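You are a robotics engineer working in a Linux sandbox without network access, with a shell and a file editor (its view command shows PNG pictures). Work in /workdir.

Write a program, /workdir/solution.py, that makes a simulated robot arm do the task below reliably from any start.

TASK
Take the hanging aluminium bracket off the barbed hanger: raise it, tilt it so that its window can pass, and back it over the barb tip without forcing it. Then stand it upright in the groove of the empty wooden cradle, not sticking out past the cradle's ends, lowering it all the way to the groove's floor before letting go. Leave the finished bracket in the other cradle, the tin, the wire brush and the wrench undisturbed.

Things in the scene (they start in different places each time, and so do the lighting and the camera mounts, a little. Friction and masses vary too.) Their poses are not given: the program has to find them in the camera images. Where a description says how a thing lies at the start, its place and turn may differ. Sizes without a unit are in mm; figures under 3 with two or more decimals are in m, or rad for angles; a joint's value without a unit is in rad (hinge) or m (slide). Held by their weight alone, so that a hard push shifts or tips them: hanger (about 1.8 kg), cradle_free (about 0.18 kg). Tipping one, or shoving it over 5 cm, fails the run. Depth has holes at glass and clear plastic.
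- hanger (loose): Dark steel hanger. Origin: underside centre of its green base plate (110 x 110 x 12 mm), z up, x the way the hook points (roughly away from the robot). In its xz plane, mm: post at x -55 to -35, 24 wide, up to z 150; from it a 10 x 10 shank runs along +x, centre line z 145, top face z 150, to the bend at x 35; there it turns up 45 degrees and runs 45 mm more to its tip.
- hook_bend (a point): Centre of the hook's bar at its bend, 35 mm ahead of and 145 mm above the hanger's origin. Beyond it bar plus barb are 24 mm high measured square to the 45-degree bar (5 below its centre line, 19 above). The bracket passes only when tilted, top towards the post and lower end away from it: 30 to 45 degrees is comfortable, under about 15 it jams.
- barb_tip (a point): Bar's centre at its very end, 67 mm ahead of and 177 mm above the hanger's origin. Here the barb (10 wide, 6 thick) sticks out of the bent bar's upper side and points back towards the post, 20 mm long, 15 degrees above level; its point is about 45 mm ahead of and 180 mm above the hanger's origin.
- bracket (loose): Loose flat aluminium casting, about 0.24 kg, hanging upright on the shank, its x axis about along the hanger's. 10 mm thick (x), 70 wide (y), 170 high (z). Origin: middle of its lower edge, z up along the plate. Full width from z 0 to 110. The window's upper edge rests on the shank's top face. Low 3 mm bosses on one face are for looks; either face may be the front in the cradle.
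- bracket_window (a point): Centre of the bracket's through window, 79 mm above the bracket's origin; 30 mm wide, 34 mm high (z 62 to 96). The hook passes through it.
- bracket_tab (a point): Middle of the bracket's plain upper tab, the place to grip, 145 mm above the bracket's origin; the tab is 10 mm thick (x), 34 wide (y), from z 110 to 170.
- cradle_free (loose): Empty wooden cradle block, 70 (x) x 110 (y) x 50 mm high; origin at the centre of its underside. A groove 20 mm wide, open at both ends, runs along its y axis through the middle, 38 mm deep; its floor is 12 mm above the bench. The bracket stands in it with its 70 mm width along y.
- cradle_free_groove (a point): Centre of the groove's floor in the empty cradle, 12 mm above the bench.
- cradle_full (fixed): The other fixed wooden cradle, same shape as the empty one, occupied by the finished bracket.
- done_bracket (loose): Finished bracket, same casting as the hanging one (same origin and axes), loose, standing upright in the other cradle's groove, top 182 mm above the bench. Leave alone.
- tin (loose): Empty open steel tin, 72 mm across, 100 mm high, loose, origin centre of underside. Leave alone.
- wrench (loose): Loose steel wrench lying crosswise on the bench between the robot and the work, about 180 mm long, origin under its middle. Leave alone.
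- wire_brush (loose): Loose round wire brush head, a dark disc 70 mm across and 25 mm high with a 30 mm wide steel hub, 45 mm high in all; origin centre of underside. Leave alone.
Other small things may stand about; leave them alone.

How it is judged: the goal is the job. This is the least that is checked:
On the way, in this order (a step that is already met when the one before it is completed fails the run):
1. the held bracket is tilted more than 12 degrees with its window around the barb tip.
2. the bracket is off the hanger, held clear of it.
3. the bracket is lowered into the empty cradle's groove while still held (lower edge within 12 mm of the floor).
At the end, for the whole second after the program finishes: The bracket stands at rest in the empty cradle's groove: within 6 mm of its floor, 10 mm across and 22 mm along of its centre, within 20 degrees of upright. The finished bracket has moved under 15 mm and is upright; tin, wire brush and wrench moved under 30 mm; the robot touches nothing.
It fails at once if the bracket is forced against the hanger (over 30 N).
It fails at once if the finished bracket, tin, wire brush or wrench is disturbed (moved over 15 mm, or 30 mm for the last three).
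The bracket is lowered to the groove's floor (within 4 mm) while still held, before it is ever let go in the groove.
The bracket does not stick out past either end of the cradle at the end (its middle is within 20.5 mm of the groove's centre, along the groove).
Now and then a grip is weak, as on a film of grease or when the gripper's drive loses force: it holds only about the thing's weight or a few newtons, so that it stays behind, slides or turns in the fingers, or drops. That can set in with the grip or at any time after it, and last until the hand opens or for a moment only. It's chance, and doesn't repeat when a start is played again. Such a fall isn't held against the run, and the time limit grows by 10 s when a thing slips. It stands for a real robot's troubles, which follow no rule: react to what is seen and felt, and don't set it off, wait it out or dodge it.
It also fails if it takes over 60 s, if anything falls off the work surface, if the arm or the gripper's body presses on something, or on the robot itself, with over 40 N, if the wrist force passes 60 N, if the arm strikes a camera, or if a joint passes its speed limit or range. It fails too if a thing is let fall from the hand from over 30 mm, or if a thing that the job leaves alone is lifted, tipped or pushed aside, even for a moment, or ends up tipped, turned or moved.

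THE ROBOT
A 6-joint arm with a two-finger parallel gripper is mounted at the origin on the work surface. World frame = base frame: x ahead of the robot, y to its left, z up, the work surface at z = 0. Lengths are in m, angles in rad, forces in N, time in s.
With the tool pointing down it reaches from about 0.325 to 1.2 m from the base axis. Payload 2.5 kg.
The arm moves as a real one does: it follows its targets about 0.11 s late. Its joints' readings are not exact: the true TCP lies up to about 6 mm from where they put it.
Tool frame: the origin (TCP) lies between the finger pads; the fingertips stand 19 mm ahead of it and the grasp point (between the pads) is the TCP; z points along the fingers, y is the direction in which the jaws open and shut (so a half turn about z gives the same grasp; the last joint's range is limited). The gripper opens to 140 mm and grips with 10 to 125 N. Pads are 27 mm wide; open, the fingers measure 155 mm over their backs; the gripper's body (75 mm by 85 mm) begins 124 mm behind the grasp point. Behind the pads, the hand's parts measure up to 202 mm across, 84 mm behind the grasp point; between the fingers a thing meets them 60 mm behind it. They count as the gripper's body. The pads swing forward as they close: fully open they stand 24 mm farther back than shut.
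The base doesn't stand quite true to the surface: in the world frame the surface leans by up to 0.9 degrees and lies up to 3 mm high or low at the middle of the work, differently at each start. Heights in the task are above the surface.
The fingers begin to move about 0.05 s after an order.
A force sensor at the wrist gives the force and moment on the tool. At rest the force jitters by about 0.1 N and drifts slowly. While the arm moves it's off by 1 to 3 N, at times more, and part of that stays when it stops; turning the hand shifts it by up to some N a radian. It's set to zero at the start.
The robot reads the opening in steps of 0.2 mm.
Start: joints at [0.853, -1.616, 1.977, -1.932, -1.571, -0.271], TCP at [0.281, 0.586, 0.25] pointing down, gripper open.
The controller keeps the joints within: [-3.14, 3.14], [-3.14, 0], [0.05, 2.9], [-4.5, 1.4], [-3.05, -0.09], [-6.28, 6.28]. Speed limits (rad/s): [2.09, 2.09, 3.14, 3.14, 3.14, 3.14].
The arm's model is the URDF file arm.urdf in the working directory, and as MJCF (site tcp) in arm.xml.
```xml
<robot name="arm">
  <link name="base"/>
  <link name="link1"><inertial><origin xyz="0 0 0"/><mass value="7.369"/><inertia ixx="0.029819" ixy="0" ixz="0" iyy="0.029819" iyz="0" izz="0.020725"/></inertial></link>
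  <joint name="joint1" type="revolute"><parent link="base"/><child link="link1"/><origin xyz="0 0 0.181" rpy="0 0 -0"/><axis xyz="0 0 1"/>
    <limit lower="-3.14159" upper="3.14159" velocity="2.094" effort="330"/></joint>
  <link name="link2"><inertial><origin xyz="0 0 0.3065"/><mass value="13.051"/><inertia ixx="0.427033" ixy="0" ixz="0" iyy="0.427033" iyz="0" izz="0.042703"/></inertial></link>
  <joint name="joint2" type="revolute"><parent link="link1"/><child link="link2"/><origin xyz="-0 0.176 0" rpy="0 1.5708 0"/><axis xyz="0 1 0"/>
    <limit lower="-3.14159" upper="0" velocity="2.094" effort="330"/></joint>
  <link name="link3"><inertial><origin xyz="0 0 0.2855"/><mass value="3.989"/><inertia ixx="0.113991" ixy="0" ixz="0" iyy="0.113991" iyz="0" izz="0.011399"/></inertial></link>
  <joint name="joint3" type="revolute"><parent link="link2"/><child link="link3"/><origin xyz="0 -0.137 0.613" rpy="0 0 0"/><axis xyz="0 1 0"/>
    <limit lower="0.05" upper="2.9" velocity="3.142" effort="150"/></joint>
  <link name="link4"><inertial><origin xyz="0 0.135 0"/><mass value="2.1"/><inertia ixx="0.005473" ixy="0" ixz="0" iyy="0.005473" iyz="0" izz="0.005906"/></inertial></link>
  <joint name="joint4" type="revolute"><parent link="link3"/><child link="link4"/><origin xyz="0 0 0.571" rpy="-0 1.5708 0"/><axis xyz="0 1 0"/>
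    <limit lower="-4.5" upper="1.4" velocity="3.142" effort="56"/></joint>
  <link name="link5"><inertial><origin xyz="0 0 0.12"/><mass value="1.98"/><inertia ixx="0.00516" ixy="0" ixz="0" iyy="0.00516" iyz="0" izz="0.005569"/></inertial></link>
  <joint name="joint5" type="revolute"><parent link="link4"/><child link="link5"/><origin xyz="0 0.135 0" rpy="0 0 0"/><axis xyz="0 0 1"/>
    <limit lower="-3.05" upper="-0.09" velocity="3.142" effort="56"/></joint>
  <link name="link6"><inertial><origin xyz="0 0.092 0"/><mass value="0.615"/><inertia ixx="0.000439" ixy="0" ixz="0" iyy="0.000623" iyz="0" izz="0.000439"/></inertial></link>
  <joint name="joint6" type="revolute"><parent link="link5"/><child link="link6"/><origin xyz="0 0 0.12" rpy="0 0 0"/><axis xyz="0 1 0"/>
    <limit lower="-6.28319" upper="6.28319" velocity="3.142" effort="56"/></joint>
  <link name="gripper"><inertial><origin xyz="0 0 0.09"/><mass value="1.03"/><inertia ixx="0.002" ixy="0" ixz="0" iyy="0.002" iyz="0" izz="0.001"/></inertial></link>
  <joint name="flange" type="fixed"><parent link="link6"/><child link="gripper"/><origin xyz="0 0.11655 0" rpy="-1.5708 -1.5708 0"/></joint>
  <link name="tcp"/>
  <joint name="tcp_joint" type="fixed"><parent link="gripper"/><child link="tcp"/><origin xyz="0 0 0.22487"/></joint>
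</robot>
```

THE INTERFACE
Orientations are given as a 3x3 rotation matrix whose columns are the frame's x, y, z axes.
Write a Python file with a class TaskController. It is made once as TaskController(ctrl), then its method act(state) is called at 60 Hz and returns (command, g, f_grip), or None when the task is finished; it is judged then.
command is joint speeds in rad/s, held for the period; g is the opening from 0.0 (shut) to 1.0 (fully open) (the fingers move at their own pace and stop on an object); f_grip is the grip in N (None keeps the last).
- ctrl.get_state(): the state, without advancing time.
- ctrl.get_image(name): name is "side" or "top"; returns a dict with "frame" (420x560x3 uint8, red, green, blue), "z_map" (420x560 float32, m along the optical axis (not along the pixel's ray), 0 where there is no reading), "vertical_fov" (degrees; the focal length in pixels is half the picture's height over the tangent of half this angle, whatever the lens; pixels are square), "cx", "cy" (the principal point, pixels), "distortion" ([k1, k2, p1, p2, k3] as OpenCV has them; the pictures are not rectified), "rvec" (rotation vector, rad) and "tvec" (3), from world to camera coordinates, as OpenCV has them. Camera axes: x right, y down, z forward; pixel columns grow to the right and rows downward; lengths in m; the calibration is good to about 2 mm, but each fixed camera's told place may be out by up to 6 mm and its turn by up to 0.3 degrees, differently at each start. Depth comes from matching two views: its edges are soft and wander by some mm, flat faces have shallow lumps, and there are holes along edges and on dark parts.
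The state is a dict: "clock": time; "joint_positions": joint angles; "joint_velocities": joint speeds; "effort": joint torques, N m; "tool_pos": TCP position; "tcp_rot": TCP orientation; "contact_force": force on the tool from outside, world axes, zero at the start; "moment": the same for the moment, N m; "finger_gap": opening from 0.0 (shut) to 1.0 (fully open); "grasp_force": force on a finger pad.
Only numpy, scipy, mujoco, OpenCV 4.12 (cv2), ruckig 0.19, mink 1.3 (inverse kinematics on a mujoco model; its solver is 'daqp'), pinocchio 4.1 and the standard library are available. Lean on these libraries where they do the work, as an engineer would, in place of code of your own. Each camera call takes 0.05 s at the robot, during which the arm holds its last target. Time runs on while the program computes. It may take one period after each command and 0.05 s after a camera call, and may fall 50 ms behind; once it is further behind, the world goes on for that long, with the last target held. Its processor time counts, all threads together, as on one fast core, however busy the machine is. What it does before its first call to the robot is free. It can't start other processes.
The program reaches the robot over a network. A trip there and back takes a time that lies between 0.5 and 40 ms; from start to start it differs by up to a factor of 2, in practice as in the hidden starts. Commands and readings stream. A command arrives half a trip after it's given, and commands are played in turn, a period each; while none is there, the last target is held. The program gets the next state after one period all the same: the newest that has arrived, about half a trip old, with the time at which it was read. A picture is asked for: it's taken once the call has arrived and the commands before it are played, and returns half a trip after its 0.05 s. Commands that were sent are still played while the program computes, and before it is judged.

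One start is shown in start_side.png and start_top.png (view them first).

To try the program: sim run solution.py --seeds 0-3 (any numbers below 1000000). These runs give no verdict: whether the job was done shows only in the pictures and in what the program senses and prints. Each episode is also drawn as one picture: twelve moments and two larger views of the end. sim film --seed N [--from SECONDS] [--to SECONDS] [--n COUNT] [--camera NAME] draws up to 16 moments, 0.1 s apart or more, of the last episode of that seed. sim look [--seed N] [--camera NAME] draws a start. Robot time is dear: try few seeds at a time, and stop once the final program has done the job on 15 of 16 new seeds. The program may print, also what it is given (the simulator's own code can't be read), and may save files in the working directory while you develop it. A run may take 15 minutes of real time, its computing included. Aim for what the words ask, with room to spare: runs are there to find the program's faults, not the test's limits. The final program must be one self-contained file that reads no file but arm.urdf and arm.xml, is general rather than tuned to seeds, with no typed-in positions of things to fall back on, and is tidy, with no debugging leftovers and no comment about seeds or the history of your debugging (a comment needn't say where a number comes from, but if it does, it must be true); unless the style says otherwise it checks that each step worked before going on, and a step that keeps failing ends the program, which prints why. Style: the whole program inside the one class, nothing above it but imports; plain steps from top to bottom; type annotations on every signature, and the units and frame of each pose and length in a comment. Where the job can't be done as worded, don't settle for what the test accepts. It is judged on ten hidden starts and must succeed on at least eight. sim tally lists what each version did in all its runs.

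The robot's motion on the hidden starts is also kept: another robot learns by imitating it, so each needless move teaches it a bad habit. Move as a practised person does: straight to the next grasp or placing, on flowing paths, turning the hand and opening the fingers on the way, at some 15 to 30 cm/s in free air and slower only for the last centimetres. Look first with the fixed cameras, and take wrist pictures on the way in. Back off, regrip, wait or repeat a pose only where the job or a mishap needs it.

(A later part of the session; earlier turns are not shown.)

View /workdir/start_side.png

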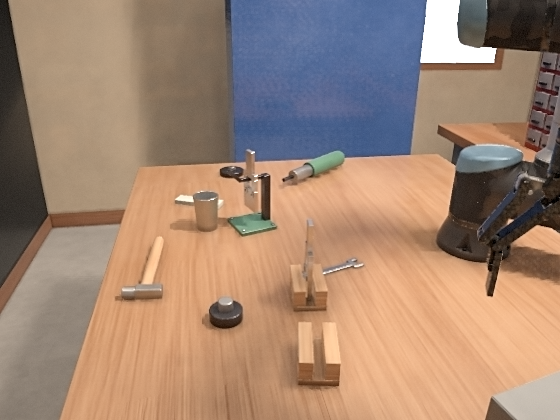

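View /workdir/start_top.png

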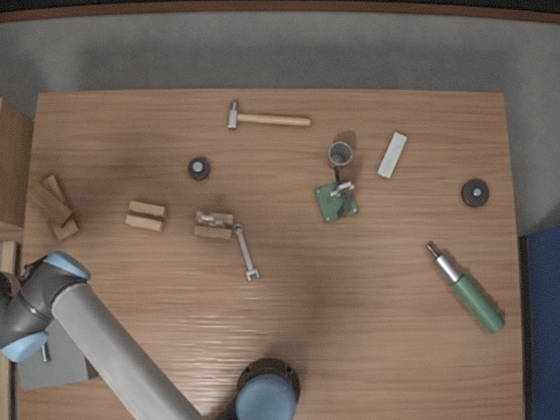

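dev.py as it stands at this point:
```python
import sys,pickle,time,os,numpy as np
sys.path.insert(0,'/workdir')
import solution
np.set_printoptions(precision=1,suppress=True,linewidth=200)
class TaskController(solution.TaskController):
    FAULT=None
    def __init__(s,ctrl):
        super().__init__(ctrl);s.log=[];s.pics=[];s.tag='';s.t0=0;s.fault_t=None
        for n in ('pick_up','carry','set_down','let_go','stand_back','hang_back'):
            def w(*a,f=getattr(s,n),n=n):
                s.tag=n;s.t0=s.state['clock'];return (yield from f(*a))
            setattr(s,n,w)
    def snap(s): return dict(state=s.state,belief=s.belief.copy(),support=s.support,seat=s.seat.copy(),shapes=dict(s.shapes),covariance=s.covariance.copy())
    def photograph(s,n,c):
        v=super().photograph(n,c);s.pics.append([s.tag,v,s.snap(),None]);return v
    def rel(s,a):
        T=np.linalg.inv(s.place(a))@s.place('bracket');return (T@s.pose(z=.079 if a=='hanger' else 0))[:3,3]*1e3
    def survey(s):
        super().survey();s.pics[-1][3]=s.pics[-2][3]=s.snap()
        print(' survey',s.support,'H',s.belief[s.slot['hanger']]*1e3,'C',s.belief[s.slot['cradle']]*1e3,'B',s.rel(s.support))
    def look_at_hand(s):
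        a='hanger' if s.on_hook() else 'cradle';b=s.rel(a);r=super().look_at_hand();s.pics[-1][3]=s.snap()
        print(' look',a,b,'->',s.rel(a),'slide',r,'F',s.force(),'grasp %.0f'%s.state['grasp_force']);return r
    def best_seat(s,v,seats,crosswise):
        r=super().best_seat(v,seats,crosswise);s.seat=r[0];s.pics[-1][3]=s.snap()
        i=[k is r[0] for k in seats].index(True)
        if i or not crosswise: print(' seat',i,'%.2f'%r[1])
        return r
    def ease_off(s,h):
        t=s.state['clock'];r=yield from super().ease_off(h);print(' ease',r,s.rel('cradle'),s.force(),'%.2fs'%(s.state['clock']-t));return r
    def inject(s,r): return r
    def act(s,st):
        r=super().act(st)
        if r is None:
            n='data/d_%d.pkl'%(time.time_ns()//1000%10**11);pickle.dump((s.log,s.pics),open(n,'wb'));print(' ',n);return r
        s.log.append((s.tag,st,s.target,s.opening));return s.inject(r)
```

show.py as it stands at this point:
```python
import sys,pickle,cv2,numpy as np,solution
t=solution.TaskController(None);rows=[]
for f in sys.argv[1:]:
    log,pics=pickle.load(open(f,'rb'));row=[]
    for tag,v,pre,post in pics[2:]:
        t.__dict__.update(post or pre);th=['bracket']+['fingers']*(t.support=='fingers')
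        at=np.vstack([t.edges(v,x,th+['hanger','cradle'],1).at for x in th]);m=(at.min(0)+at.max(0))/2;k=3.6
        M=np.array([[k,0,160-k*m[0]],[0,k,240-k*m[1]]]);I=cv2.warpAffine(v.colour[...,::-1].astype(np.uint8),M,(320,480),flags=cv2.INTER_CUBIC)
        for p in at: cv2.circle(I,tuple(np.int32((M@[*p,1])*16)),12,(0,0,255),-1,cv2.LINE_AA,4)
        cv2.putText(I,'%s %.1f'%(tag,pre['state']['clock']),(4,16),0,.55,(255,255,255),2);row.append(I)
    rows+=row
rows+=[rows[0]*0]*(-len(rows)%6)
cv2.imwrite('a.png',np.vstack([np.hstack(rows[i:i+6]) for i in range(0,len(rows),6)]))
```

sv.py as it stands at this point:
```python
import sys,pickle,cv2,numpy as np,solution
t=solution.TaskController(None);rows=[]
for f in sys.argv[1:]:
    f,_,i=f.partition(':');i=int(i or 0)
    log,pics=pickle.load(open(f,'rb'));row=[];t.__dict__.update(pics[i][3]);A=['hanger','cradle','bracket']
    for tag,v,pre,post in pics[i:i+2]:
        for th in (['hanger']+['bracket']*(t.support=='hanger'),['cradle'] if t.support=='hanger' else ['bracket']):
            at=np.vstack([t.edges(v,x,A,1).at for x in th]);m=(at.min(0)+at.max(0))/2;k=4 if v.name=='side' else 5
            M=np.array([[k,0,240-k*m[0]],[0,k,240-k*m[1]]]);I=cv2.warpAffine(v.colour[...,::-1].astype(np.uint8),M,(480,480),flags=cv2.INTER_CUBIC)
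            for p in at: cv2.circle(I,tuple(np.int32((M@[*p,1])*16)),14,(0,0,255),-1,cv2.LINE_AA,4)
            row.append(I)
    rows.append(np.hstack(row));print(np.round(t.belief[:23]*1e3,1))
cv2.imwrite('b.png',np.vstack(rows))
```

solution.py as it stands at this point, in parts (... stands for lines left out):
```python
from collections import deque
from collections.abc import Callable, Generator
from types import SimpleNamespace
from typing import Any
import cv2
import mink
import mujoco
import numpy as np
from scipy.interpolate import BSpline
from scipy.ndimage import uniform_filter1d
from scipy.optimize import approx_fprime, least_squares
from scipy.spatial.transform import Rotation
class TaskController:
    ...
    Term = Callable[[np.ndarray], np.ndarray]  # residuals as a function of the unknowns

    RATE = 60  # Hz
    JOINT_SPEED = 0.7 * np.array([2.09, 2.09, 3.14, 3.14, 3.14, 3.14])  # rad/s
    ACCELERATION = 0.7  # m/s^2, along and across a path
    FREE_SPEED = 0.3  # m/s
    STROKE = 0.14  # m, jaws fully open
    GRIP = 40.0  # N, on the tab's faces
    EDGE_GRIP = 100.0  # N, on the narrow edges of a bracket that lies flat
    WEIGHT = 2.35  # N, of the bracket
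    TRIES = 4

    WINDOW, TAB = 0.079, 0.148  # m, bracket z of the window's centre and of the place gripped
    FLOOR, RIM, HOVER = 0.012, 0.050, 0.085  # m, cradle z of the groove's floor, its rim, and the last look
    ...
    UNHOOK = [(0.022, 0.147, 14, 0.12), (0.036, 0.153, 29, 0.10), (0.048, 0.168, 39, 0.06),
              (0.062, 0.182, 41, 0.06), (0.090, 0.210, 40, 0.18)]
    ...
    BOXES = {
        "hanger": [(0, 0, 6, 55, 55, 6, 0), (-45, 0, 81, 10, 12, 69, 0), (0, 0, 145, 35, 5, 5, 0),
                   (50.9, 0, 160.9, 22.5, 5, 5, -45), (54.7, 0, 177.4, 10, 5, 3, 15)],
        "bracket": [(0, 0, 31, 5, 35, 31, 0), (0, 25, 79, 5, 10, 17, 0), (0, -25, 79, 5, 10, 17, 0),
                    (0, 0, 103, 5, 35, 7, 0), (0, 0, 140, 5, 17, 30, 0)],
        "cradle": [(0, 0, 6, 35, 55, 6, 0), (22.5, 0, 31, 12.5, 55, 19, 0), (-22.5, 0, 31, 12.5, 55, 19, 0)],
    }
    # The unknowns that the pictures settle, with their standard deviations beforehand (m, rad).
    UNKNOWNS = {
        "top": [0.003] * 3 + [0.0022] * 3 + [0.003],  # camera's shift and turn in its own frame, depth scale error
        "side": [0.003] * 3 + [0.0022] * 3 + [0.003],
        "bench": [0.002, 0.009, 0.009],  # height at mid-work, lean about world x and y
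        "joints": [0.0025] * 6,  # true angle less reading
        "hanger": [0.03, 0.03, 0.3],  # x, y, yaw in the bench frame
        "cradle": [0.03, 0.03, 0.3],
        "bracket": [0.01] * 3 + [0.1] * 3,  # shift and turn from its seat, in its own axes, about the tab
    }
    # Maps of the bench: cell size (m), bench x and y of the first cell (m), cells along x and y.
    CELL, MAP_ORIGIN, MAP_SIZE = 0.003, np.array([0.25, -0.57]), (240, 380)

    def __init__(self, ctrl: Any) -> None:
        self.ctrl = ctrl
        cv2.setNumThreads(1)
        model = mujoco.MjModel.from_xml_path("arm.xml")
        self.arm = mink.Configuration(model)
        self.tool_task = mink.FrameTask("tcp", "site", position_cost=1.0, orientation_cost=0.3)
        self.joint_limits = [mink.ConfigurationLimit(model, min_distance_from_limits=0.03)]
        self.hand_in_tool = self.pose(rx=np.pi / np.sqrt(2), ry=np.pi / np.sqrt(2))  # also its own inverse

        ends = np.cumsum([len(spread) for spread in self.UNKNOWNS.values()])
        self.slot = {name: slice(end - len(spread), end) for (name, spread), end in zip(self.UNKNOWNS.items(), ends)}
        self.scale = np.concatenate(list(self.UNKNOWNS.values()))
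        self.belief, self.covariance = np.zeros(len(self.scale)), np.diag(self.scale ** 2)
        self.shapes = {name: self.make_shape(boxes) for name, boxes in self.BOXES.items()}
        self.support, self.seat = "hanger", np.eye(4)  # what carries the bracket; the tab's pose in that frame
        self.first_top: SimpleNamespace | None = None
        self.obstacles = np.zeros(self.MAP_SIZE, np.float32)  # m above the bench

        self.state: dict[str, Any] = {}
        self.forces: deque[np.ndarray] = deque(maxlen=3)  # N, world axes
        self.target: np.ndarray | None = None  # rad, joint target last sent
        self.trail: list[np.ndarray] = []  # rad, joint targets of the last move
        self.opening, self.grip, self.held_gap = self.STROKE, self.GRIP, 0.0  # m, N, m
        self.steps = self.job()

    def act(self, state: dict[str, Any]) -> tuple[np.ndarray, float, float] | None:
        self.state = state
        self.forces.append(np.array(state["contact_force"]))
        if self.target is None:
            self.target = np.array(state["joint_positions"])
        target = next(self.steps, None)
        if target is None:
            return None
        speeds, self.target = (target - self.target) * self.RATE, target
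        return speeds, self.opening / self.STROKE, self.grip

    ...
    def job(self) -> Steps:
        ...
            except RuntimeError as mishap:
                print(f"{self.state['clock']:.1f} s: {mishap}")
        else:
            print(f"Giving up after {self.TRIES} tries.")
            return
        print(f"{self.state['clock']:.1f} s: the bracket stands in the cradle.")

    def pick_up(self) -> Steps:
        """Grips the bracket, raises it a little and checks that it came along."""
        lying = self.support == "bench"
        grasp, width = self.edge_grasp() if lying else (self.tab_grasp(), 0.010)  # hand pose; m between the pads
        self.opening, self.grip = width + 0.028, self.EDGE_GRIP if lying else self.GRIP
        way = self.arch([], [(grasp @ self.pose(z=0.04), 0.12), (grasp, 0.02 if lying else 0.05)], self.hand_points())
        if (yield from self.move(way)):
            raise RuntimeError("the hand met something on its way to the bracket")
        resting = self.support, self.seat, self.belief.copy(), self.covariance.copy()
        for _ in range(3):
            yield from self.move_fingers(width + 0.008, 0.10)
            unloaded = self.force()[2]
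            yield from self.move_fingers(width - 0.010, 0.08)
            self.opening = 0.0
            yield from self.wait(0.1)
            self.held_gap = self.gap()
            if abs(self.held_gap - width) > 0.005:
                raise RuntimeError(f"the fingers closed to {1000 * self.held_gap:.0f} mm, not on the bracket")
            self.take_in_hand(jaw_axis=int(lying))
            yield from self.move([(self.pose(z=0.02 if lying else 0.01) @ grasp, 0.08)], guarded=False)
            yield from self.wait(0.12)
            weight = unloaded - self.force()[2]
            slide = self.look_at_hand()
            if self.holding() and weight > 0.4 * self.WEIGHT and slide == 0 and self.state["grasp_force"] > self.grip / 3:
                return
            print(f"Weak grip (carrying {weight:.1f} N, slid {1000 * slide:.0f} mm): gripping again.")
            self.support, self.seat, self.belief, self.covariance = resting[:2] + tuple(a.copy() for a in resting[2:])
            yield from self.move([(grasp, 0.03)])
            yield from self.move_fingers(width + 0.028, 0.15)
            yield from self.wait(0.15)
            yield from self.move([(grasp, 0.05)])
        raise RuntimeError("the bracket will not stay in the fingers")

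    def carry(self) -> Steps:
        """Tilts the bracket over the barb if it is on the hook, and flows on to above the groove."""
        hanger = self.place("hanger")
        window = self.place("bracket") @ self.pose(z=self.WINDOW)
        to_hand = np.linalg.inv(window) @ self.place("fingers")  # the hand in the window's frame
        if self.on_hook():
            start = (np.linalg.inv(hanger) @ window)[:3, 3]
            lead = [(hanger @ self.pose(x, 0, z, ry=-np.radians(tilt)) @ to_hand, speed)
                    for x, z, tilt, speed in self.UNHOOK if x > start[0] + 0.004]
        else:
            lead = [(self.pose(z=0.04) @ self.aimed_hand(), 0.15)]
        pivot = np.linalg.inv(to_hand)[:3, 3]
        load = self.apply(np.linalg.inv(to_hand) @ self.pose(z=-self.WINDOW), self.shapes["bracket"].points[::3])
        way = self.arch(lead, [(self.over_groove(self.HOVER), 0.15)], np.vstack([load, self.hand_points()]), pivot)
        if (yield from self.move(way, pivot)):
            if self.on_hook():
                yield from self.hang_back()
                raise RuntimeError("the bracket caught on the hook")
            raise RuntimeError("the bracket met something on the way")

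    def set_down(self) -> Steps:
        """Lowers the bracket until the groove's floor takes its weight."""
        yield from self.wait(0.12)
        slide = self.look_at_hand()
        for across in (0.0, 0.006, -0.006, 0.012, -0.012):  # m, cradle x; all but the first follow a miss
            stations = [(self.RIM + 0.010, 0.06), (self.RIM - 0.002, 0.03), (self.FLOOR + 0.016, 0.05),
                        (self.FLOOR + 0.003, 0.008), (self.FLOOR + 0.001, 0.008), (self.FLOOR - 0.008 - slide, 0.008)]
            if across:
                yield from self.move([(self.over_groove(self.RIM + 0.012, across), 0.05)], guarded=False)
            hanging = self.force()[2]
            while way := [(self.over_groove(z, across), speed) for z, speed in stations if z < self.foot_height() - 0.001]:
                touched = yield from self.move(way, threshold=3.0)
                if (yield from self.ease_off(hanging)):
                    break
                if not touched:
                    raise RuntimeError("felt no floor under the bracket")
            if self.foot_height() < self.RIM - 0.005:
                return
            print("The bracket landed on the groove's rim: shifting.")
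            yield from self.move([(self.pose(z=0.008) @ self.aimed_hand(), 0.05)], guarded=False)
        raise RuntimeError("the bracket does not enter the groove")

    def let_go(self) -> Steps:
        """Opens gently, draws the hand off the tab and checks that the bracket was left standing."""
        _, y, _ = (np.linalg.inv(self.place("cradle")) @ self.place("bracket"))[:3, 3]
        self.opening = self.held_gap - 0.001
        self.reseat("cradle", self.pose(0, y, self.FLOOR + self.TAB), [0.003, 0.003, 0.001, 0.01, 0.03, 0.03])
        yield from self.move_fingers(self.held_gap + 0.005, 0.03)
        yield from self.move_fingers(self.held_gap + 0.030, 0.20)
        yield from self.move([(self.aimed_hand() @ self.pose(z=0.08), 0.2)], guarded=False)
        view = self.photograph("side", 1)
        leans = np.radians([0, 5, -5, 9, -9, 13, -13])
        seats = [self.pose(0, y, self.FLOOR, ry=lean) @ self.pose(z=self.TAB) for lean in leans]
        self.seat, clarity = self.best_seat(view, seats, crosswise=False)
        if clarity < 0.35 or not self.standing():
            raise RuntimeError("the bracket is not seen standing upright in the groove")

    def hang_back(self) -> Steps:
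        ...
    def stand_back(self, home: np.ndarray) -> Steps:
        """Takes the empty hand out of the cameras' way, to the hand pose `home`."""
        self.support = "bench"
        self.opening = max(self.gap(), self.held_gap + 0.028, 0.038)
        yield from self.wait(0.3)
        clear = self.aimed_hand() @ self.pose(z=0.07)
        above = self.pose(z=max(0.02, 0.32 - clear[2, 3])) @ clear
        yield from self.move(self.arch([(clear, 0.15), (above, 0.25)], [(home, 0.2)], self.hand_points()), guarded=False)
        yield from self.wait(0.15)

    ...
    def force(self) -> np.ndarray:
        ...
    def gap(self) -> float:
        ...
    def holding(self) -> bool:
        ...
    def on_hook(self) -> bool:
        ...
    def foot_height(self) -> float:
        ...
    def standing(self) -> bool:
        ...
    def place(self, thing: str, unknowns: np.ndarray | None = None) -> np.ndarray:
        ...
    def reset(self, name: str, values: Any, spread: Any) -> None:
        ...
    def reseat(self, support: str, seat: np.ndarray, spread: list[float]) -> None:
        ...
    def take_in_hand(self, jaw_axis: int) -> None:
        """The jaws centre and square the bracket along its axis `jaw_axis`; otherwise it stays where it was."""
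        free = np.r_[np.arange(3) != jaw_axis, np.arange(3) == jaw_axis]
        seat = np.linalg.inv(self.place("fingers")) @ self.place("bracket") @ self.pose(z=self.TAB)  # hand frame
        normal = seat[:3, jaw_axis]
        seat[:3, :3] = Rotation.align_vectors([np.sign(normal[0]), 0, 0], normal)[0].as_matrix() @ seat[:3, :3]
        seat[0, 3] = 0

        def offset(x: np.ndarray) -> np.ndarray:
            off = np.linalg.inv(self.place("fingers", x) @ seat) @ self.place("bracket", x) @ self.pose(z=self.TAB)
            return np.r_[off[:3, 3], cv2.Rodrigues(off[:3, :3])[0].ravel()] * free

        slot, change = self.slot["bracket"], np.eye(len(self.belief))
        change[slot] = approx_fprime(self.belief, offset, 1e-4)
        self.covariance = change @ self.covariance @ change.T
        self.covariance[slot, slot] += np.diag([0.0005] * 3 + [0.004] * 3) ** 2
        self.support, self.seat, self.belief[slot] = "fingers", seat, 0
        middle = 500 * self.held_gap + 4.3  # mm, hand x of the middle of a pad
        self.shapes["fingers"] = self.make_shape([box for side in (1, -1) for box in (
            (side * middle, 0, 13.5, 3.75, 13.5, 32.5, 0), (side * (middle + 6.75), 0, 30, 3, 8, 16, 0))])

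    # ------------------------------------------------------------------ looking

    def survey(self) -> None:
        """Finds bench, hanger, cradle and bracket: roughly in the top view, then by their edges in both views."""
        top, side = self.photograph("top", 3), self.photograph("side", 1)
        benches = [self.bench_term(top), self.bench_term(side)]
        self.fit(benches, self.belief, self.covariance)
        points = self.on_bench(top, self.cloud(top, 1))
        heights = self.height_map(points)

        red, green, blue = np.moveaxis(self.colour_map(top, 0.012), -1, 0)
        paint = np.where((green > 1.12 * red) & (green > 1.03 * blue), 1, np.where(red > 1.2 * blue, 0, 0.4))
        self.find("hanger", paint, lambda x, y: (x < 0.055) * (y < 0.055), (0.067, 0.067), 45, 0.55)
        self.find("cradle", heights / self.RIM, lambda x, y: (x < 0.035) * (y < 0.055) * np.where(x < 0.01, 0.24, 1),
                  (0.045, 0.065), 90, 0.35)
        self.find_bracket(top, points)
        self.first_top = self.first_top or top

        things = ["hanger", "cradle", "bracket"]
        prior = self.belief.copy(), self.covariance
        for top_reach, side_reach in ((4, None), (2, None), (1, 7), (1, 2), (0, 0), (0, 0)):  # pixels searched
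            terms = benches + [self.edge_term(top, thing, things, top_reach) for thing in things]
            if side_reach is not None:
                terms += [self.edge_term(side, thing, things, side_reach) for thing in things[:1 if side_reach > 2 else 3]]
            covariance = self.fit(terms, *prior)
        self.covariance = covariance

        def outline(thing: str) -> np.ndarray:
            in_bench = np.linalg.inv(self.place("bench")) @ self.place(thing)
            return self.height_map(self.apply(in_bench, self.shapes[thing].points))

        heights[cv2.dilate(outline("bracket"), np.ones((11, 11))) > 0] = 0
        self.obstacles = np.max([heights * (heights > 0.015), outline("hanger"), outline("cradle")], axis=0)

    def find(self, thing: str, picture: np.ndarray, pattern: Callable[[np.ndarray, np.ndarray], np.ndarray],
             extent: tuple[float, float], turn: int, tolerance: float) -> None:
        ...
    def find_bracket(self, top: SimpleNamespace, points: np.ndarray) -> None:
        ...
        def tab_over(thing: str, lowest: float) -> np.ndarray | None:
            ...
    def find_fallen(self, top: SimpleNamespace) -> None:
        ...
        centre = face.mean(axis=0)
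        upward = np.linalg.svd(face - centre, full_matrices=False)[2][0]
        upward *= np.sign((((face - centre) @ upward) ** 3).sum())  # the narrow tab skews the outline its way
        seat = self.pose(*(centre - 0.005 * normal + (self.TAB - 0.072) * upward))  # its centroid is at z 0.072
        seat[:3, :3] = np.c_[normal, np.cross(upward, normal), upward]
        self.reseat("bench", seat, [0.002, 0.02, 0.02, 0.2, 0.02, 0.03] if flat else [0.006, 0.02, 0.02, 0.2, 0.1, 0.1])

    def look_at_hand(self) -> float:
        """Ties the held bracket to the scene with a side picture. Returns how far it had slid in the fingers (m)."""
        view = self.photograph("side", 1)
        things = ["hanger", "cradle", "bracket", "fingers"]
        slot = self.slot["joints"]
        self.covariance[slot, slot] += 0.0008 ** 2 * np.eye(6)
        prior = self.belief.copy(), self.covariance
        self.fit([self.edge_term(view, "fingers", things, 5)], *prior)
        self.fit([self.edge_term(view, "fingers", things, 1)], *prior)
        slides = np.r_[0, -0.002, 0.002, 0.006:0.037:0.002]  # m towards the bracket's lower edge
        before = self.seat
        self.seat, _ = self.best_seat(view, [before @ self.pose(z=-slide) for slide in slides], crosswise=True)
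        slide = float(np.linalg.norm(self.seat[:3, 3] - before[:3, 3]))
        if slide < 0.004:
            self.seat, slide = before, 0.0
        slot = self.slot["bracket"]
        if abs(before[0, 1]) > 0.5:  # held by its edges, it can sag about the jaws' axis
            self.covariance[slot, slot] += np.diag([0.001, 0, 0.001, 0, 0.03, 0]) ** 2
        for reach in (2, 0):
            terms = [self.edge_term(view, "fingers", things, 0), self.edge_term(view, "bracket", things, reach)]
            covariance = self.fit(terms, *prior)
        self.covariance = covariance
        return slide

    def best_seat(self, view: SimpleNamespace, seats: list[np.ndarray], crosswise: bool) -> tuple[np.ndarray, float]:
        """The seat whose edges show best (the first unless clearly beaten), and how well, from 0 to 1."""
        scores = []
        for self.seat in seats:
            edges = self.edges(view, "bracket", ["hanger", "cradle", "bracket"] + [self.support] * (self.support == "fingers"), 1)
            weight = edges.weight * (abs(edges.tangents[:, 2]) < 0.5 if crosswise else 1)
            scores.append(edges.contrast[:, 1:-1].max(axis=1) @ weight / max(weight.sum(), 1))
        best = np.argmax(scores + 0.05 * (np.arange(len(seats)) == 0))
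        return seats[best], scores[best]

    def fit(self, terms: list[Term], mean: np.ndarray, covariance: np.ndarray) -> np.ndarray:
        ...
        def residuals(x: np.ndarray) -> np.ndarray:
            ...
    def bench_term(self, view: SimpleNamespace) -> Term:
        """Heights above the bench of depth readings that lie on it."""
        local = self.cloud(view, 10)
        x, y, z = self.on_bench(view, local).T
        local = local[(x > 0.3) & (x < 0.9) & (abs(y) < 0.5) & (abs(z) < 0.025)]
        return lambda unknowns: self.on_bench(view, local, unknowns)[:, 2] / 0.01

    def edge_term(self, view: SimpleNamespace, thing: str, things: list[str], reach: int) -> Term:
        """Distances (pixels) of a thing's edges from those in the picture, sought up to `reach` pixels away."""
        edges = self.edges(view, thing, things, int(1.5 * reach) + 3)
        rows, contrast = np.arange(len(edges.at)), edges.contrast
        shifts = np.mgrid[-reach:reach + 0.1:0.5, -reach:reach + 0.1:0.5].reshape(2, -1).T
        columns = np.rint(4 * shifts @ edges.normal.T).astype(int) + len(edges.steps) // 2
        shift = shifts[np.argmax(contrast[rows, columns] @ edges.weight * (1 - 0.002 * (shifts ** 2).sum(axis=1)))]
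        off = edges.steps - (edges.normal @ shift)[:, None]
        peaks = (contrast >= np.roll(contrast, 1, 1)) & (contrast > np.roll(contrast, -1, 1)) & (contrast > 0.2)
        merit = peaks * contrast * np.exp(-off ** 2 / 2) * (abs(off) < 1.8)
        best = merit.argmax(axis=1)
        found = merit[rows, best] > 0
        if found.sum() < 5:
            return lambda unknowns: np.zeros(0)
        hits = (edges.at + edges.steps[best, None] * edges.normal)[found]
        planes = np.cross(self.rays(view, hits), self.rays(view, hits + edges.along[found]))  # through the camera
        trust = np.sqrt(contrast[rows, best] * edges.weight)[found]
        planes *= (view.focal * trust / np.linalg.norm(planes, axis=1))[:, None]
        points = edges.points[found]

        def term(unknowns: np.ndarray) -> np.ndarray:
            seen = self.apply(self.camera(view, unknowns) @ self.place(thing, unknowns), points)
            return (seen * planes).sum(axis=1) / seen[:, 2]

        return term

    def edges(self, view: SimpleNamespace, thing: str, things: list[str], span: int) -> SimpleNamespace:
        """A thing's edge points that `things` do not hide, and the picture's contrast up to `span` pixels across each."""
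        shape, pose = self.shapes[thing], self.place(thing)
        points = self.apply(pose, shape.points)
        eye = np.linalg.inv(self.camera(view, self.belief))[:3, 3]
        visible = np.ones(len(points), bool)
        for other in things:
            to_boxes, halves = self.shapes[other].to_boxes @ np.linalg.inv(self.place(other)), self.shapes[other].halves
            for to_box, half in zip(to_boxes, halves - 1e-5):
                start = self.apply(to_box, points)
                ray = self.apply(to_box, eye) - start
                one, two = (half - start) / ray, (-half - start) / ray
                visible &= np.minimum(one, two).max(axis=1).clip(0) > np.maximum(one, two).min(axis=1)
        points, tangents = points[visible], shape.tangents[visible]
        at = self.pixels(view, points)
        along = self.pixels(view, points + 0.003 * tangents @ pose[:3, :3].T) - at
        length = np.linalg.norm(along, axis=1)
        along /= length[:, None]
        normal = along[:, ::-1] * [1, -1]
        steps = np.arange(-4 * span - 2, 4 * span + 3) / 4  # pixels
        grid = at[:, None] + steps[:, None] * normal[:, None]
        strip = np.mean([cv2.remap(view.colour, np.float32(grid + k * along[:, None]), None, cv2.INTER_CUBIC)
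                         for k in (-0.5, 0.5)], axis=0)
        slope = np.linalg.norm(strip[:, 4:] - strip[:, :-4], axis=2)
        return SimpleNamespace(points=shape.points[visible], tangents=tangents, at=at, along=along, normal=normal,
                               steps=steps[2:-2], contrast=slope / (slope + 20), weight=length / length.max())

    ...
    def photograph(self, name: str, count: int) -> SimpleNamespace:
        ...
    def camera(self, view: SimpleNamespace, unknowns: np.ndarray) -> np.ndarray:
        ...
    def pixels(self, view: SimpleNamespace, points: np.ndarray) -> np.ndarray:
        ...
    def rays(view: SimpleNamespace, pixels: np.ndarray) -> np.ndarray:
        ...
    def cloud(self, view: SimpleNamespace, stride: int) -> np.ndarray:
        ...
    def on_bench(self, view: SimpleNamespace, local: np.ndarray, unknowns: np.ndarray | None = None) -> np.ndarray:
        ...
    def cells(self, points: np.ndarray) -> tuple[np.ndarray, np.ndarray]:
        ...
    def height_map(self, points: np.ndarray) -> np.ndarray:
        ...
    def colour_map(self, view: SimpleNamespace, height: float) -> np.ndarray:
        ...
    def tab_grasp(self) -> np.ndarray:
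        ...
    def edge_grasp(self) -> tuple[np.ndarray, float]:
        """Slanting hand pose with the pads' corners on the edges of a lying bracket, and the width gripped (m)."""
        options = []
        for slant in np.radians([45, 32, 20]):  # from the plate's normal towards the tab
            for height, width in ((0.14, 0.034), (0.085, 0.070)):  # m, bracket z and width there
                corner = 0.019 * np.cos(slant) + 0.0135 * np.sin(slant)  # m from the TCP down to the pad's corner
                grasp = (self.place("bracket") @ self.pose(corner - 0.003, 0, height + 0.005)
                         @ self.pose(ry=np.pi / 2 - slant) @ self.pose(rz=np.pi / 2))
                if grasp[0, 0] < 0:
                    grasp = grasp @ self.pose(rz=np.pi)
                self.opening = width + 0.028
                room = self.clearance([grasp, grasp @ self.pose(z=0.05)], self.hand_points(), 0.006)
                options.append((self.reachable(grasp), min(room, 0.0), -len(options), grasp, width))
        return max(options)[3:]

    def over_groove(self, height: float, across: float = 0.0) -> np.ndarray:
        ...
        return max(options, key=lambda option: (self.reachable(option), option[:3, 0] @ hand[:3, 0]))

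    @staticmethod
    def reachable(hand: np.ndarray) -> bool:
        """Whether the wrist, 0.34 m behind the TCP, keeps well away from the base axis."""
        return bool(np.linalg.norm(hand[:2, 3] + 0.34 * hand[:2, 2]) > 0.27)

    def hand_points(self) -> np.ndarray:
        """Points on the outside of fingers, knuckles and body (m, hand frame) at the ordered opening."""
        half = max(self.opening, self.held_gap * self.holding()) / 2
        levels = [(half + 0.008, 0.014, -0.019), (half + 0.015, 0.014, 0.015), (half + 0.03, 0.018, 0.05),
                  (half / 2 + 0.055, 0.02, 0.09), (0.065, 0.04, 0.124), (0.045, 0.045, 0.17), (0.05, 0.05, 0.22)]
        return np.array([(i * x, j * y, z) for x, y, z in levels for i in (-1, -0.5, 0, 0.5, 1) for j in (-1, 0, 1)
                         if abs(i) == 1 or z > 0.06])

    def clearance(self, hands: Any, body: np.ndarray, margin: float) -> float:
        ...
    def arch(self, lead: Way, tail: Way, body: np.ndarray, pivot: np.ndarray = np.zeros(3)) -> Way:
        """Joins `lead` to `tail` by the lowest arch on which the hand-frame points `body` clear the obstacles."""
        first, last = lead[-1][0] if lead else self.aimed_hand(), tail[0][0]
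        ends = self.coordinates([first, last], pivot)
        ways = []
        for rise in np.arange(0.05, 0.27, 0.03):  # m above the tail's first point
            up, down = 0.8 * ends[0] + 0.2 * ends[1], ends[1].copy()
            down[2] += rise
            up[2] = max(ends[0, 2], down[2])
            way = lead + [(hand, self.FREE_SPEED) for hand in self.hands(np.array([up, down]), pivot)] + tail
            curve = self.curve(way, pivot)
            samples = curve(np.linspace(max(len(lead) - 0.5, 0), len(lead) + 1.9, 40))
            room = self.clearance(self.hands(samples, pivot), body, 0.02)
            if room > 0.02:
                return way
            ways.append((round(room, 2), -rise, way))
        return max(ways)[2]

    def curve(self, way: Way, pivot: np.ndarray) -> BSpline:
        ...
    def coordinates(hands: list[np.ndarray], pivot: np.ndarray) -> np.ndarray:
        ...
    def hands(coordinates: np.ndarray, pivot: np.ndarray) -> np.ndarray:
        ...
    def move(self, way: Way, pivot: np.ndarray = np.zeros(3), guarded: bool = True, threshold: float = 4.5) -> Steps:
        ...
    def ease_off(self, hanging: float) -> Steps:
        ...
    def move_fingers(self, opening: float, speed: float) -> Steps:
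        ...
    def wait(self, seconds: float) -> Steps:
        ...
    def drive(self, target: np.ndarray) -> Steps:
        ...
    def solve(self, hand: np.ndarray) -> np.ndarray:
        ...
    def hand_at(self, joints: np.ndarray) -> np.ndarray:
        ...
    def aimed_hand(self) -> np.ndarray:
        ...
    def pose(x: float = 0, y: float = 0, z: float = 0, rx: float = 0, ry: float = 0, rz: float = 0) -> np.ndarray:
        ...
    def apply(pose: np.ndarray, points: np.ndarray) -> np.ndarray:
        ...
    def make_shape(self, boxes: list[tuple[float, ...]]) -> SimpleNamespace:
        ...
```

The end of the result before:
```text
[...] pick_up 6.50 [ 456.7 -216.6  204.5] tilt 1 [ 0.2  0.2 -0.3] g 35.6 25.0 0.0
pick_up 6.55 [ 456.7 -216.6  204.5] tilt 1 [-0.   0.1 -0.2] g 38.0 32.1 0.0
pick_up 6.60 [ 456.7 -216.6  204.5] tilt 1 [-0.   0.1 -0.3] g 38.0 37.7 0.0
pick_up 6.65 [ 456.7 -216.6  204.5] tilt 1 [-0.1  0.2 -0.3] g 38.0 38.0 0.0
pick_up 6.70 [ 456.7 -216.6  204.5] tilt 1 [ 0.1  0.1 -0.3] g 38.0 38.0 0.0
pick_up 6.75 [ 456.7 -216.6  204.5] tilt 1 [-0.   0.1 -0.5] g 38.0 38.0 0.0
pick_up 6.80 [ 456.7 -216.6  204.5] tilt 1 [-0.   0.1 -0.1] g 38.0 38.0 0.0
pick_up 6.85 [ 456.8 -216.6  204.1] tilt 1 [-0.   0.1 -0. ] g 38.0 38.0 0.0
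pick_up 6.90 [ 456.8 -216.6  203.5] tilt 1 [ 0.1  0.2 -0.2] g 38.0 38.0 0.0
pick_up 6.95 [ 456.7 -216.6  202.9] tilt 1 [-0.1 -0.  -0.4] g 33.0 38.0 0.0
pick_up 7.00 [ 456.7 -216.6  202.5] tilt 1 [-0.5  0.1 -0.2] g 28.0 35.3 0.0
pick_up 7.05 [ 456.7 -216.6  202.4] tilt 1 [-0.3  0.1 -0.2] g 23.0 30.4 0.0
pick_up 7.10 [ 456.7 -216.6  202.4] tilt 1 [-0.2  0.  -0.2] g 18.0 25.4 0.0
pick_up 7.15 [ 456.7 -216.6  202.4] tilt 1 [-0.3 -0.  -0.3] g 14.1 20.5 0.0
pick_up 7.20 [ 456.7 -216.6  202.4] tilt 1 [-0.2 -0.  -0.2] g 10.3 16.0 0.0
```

```bash
cd /workdir; cat > ed.py <<'E'
def edit(*pairs):
    s=open('solution.py').read()
    for a,b in pairs:
        if isinstance(a,tuple):
            i=s.index(a[0]);j=s.index(a[1],i);s=s[:i]+b+s[j:]
        else:
            assert s.count(a)==1,(s.count(a),a);s=s.replace(a,b)
    open('solution.py','w').write(s)
E
python - <<'E'
from ed import edit
edit((("    def pick_up(","    def carry("),'''    def pick_up(self) -> Steps:
        """Brings the fingers to the bracket, checking their aim on the way in, and gets a firm hold of it."""
        lying = self.support == "bench"
        grasp, width = self.edge_grasp() if lying else (self.tab_grasp(), 0.010)  # hand pose; m between the pads
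        on_bracket = np.linalg.inv(self.place("bracket")) @ grasp  # bracket frame
        self.opening, self.grip = width + self.SLACK, self.EDGE_GRIP if lying else self.GRIP
        if (yield from self.move(self.arch([], [(grasp @ self.pose(z=0.058), 0.2)], self.hand_points()))):
            raise RuntimeError("the hand met something on its way to the bracket")
        yield from self.wait(0.1)
        self.look_at_fingers()
        grasp = self.place("bracket") @ on_bracket
        if (yield from self.move([(grasp @ self.pose(z=0.045), 0.12), (grasp, 0.01 if lying else 0.06)])):
            raise RuntimeError("the fingers met something beside the bracket")
        for attempt in range(3):
            resting = self.support, self.seat, self.belief.copy(), self.covariance.copy()
            if (yield from self.grip_and_raise(width, watch_slide=attempt == 0)):
                return
            self.support, self.seat, self.belief, self.covariance = resting
            yield from self.move([(grasp, 0.015)], threshold=3.0)
            yield from self.move_fingers(width + self.SLACK / 2, 0.1)
            yield from self.wait(0.1)
            yield from self.move([(grasp, 0.05)])
        raise RuntimeError("the bracket will not stay in the fingers")

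    def grip_and_raise(self, width: float, watch_slide: bool) -> Steps:
        """Closes on a part `width` (m) wide, raises it 10 mm and returns whether it came along."""
        yield from self.move_fingers(width + 0.008, 0.10)
        unloaded = self.force()[2]
        yield from self.move_fingers(width - 0.010, 0.08)
        self.opening = 0.0
        yield from self.wait(0.1)
        self.held_gap = self.gap()
        if abs(self.held_gap - width) > 0.005:
            raise RuntimeError(f"the fingers closed to {1000 * self.held_gap:.0f} mm, not on the bracket")
        self.take_in_hand(jaw_axis=int(self.support == "bench"))
        self.weakest = self.grip
        yield from self.move([(self.pose(z=0.01) @ self.aimed_hand(), 0.08)], guarded=False)
        yield from self.wait(0.1)
        slide = self.look_at_bracket(0.010 * watch_slide)
        yield from self.wait(0.05)
        weight = unloaded - self.force()[2]
        if self.holding() and weight > 0.4 * self.WEIGHT and slide == 0 and self.weakest > self.grip / 2:
            return True
        print(f"Weak grip (squeezing {self.weakest:.0f} N, carrying {weight:.1f} N, slid {1000 * slide:.0f} mm).")
        return False

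'''),
("        self.forces.append(np.array(state[\"contact_force\"]))\n","        self.forces.append(np.array(state[\"contact_force\"]))\n        self.weakest = min(self.weakest, state[\"grasp_force\"])\n"),
("        self.steps = self.job()","        self.weakest = 0.0  # N, least force on a pad since the last grip\n        self.steps = self.job()"),
("    GRIP = 40.0 ","    SLACK = 0.028  # m, by which the jaws are opened beyond the part they go round\n    GRIP = 40.0 "),
("""        yield from self.wait(0.12)
        slide = self.look_at_hand()""","""        yield from self.wait(0.1)
        slide = self.look_at_bracket(0.036)"""),
("self.held_gap + 0.030, 0.20","self.held_gap + self.SLACK, 0.20"),
("max(self.gap(), self.held_gap + 0.028, 0.038)","max(self.gap(), self.held_gap + self.SLACK)"),
("self.opening = width + 0.028\n","self.opening = width + self.SLACK\n"),
(("        middle = 500 * self.held_gap","\n    # ------------------------------------------------------------------ looking"),""),
(("    def look_at_hand(","    def best_seat("),'''    def look_at_fingers(self) -> tuple[SimpleNamespace, np.ndarray, np.ndarray]:
        """Ties the hand to the scene with a side picture. Returns it, and the belief and covariance before it."""
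        view = self.photograph("side", 1)
        middle, back = 500 * self.gap() + 4.3, 1000 * self.pads_back(self.gap())  # mm, hand x and z
        self.shapes["fingers"] = self.make_shape([box for side in (1, -1) for box in (
            (side * middle, 0, 13.5 + back, 3.75, 13.5, 32.5, 0), (side * (middle + 6.75), 0, 30 + back, 3, 8, 16, 0))])
        slot = self.slot["joints"]
        self.covariance[slot, slot] += 0.0008 ** 2 * np.eye(6)
        prior = self.belief.copy(), self.covariance
        for reach in (6, 1) if self.support == "fingers" else (7, 2, 0):
            self.covariance = self.fit([self.edge_term(view, "fingers", reach)], *prior)
        return view, *prior

    def look_at_bracket(self, most: float) -> float:
        """Ties the held bracket to the scene. Returns how far, up to `most` (m), it had slid in the fingers."""
        slot = self.slot["bracket"]
        if abs(self.seat[0, 1]) > 0.5:  # held by its edges, it can sag about the jaws' axis
            self.covariance[slot, slot] += np.diag([0.001, 0, 0.001, 0, 0.03, 0]) ** 2
        view, *prior = self.look_at_fingers()
        fingers = self.edge_term(view, "fingers", 0)
        self.fit([fingers, self.edge_term(view, "bracket", 2, lengthwise=True)], *prior)
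        seats = [self.seat @ self.pose(z=-slide) for slide in np.r_[0, 0.002, 0.006:most + 0.001:0.002]]
        self.seat, _ = self.best_seat(view, seats, crosswise=True)
        slide = float(np.linalg.norm(self.seat[:3, 3] - seats[0][:3, 3]))
        if slide < 0.004:
            self.seat, slide = seats[0], 0.0
        self.covariance = self.fit([fingers, self.edge_term(view, "bracket", 0)], *prior)
        return slide

'''),
('self.edges(view, "bracket", ["hanger", "cradle", "bracket"] + [self.support] * (self.support == "fingers"), 1)','self.edges(view, "bracket", 1)'),
("thing: str, things: list[str], reach: int) -> Term:","thing: str, reach: int, lengthwise: bool = False) -> Term:"),
("""        edges = self.edges(view, thing, things, int(1.5 * reach) + 3)
""","""        edges = self.edges(view, thing, int(1.5 * reach) + 3)
        if lengthwise:  # only the edges along the thing's z
            edges.weight *= abs(edges.tangents[:, 2])
"""),
("thing: str, things: list[str], span: int)","thing: str, span: int)"),
("A thing's edge points that `things` do not hide,","A thing's visible edge points,"),
("        for other in things:\n","        for other in self.shapes:\n"),
("self.edge_term(top, thing, things, top_reach)","self.edge_term(top, thing, top_reach)"),
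("self.edge_term(side, thing, things, side_reach)","self.edge_term(side, thing, side_reach)"),
("""        points = self.on_bench(top, self.cloud(top, 1))
""","""        arm = (top.depth > 0) & (top.depth < 0.75 * np.median(top.depth))
        top.depth[cv2.dilate(np.uint8(arm), np.ones((13, 13))) > 0] = 0
        points = self.on_bench(top, self.cloud(top, 1))
        points = points[points[:, 2] < 0.28]
"""),
("(0.067, 0.067), 45, 0.55)\n",'''(0.067, 0.067), 45, 0.55)
        x, y, z = abs(self.apply(np.linalg.inv(self.place("hanger")) @ self.place("bench"), points)).T
        along, across = (((z > 0.1) & (0.042 < a) & (a < 0.07) & (b < 0.015)).sum() for a, b in ((x, y), (y, x)))
        if across > 2 * along:  # the plate is square: post and hook tell its sides apart
            self.belief[self.slot["hanger"]][2] -= np.copysign(np.pi / 2, self.belief[self.slot["hanger"]][2])
'''),
("np.array([0.25, -0.57]), (240, 380)","np.array([0.2, -0.63]), (256, 420)"),
('"joints": [0.0025] * 6','"joints": [0.003] * 6'),
("np.arange(0.05, 0.27, 0.03)","np.arange(0.03, 0.25, 0.03)"),
("""@ self.pose(rz=np.pi / 2))
""","""@ self.pose(0, 0, -self.pads_back(width), rz=np.pi / 2))
"""),
("    def hand_points(",'''    def pads_back(self, gap: float) -> float:
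        """How much farther back (m) the pads stand at this gap (m) than when shut."""
        return 0.024 * (gap / self.STROKE) ** 2

    def hand_points('''),
)
s=open('dev.py').read()
s=s.replace("def look_at_hand(s):","def look_at_bracket(s,m):").replace("super().look_at_hand()","super().look_at_bracket(m)")
s=s.replace("    def best_seat","""    def look_at_fingers(s):
        f=lambda:(np.linalg.inv(s.place('bracket'))@s.place('fingers'))[:3,3]*1e3
        b=f();r=super().look_at_fingers();s.pics[-1][3]=s.snap()
        if s.support!='fingers':print(' aim',f()-b)
        return r
    def best_seat""")
open('dev.py','w').write(s)
E
sed -i "s/t.edges(v,x,th+\['hanger','cradle'\],1)/t.edges(v,x,1)/; s/\['fingers'\]\*(t.support=='fingers')/['fingers']*(v.name=='side' and tag in('pick_up','set_down'))/" show.py; sed -i "s/t.edges(v,x,A,1)/t.edges(v,x,1)/" sv.py
sim run dev.py --seeds 8,9,12,13 | grep -v drawn
```

```text
seed 8: ran (14.65 s, 0.55 s of it while the program computed)
  peaks (forces smoothed over 0.04 s; joint_speed as a share of its limit): {'wrist_N': 6.26, 'joint_speed': 0.45}
  printed:
     survey hanger H [374.4 392.3 538.7] C [ 466.3 -199.  -109. ] B [ -3.2   0.5 133. ]
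     aim [-2.5  1.9  4. ]
     look hanger [ -3.3   0.5 142.5] -> [ -4.2   0.5 142.8] slide 0.0 F [ 0.8  0.2 -2. ] grasp 40
     look cradle [-0.4  0.3 85. ] -> [ 3.7  0.4 85.7] slide 0.0 F [ 0.4  0.1 -2.6] grasp 40
     ease True [-0.  -0.  12.7] [-0.1 -0.5  0.4] 0.23s
     seat 0 0.69
    13.3 s: the bracket stands in the cradle.
      data/d_14672454379.pkl
seed 9: ran (15.62 s, 0.55 s of it while the program computed)
  peaks (forces smoothed over 0.04 s; joint_speed as a share of its limit): {'wrist_N': 4.84, 'joint_speed': 0.54}
  printed:
     survey hanger H [ 440.  -221.6  333.4] C [484.8 150.  329.1] B [ 15.3  -0.7 133. ]
     aim [ 6.3 -3.5 -0.6]
     look hanger [ 15.2  -0.4 142.7] -> [ 19.1  -1.2 142.6] slide 0.0 F [-0.1  0.2 -2.2] grasp 40
     look cradle [-0.4  0.2 85. ] -> [-2.2  0.5 84.9] slide 0.0 F [-0.3  0.2 -2.8] grasp 40
     ease True [-0.1  0.  11.5] [-0.1 -0.1  0.1] 0.23s
     seat 0 0.60
    14.3 s: the bracket stands in the cradle.
      data/d_14673184132.pkl
seed 12: ran (15.33 s, 0.54 s of it while the program computed)
  peaks (forces smoothed over 0.04 s; joint_speed as a share of its limit): {'wrist_N': 5.1, 'joint_speed': 0.5}
  printed:
     survey hanger H [ 438.5 -196.5 -259.4] C [ 655.6   29.6 -297.4] B [ -3.3  -0.1 133. ]
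     aim [4.4 0.1 0.7]
     look hanger [ -3.2  -0.  142.6] -> [ -4.5  -0.  142.4] slide 0.0 F [-0.2  0.3 -1.8] grasp 40
     look cradle [-0.5 -0.1 85. ] -> [-2.8 -0.8 85.1] slide 0.0 F [-0.1  0.2 -2.8] grasp 40
     ease True [-0.   0.  11.8] [-0.8  0.5  0.4] 0.33s
     seat 0 0.65
    14.0 s: the bracket stands in the cradle.
      data/d_14671777232.pkl
seed 13: ran (9.07 s, 0.69 s of it while the program computed)
  peaks (forces smoothed over 0.04 s; joint_speed as a share of its limit): {'wrist_N': 1.17, 'joint_speed': 0.13}
  printed:
    0.0 s: cannot find the bracket
    2.5 s: cannot find the bracket
    4.9 s: cannot find the bracket
    7.4 s: cannot find the bracket
    Giving up after 4 tries.
      data/d_14668888097.pkl
4 run
```

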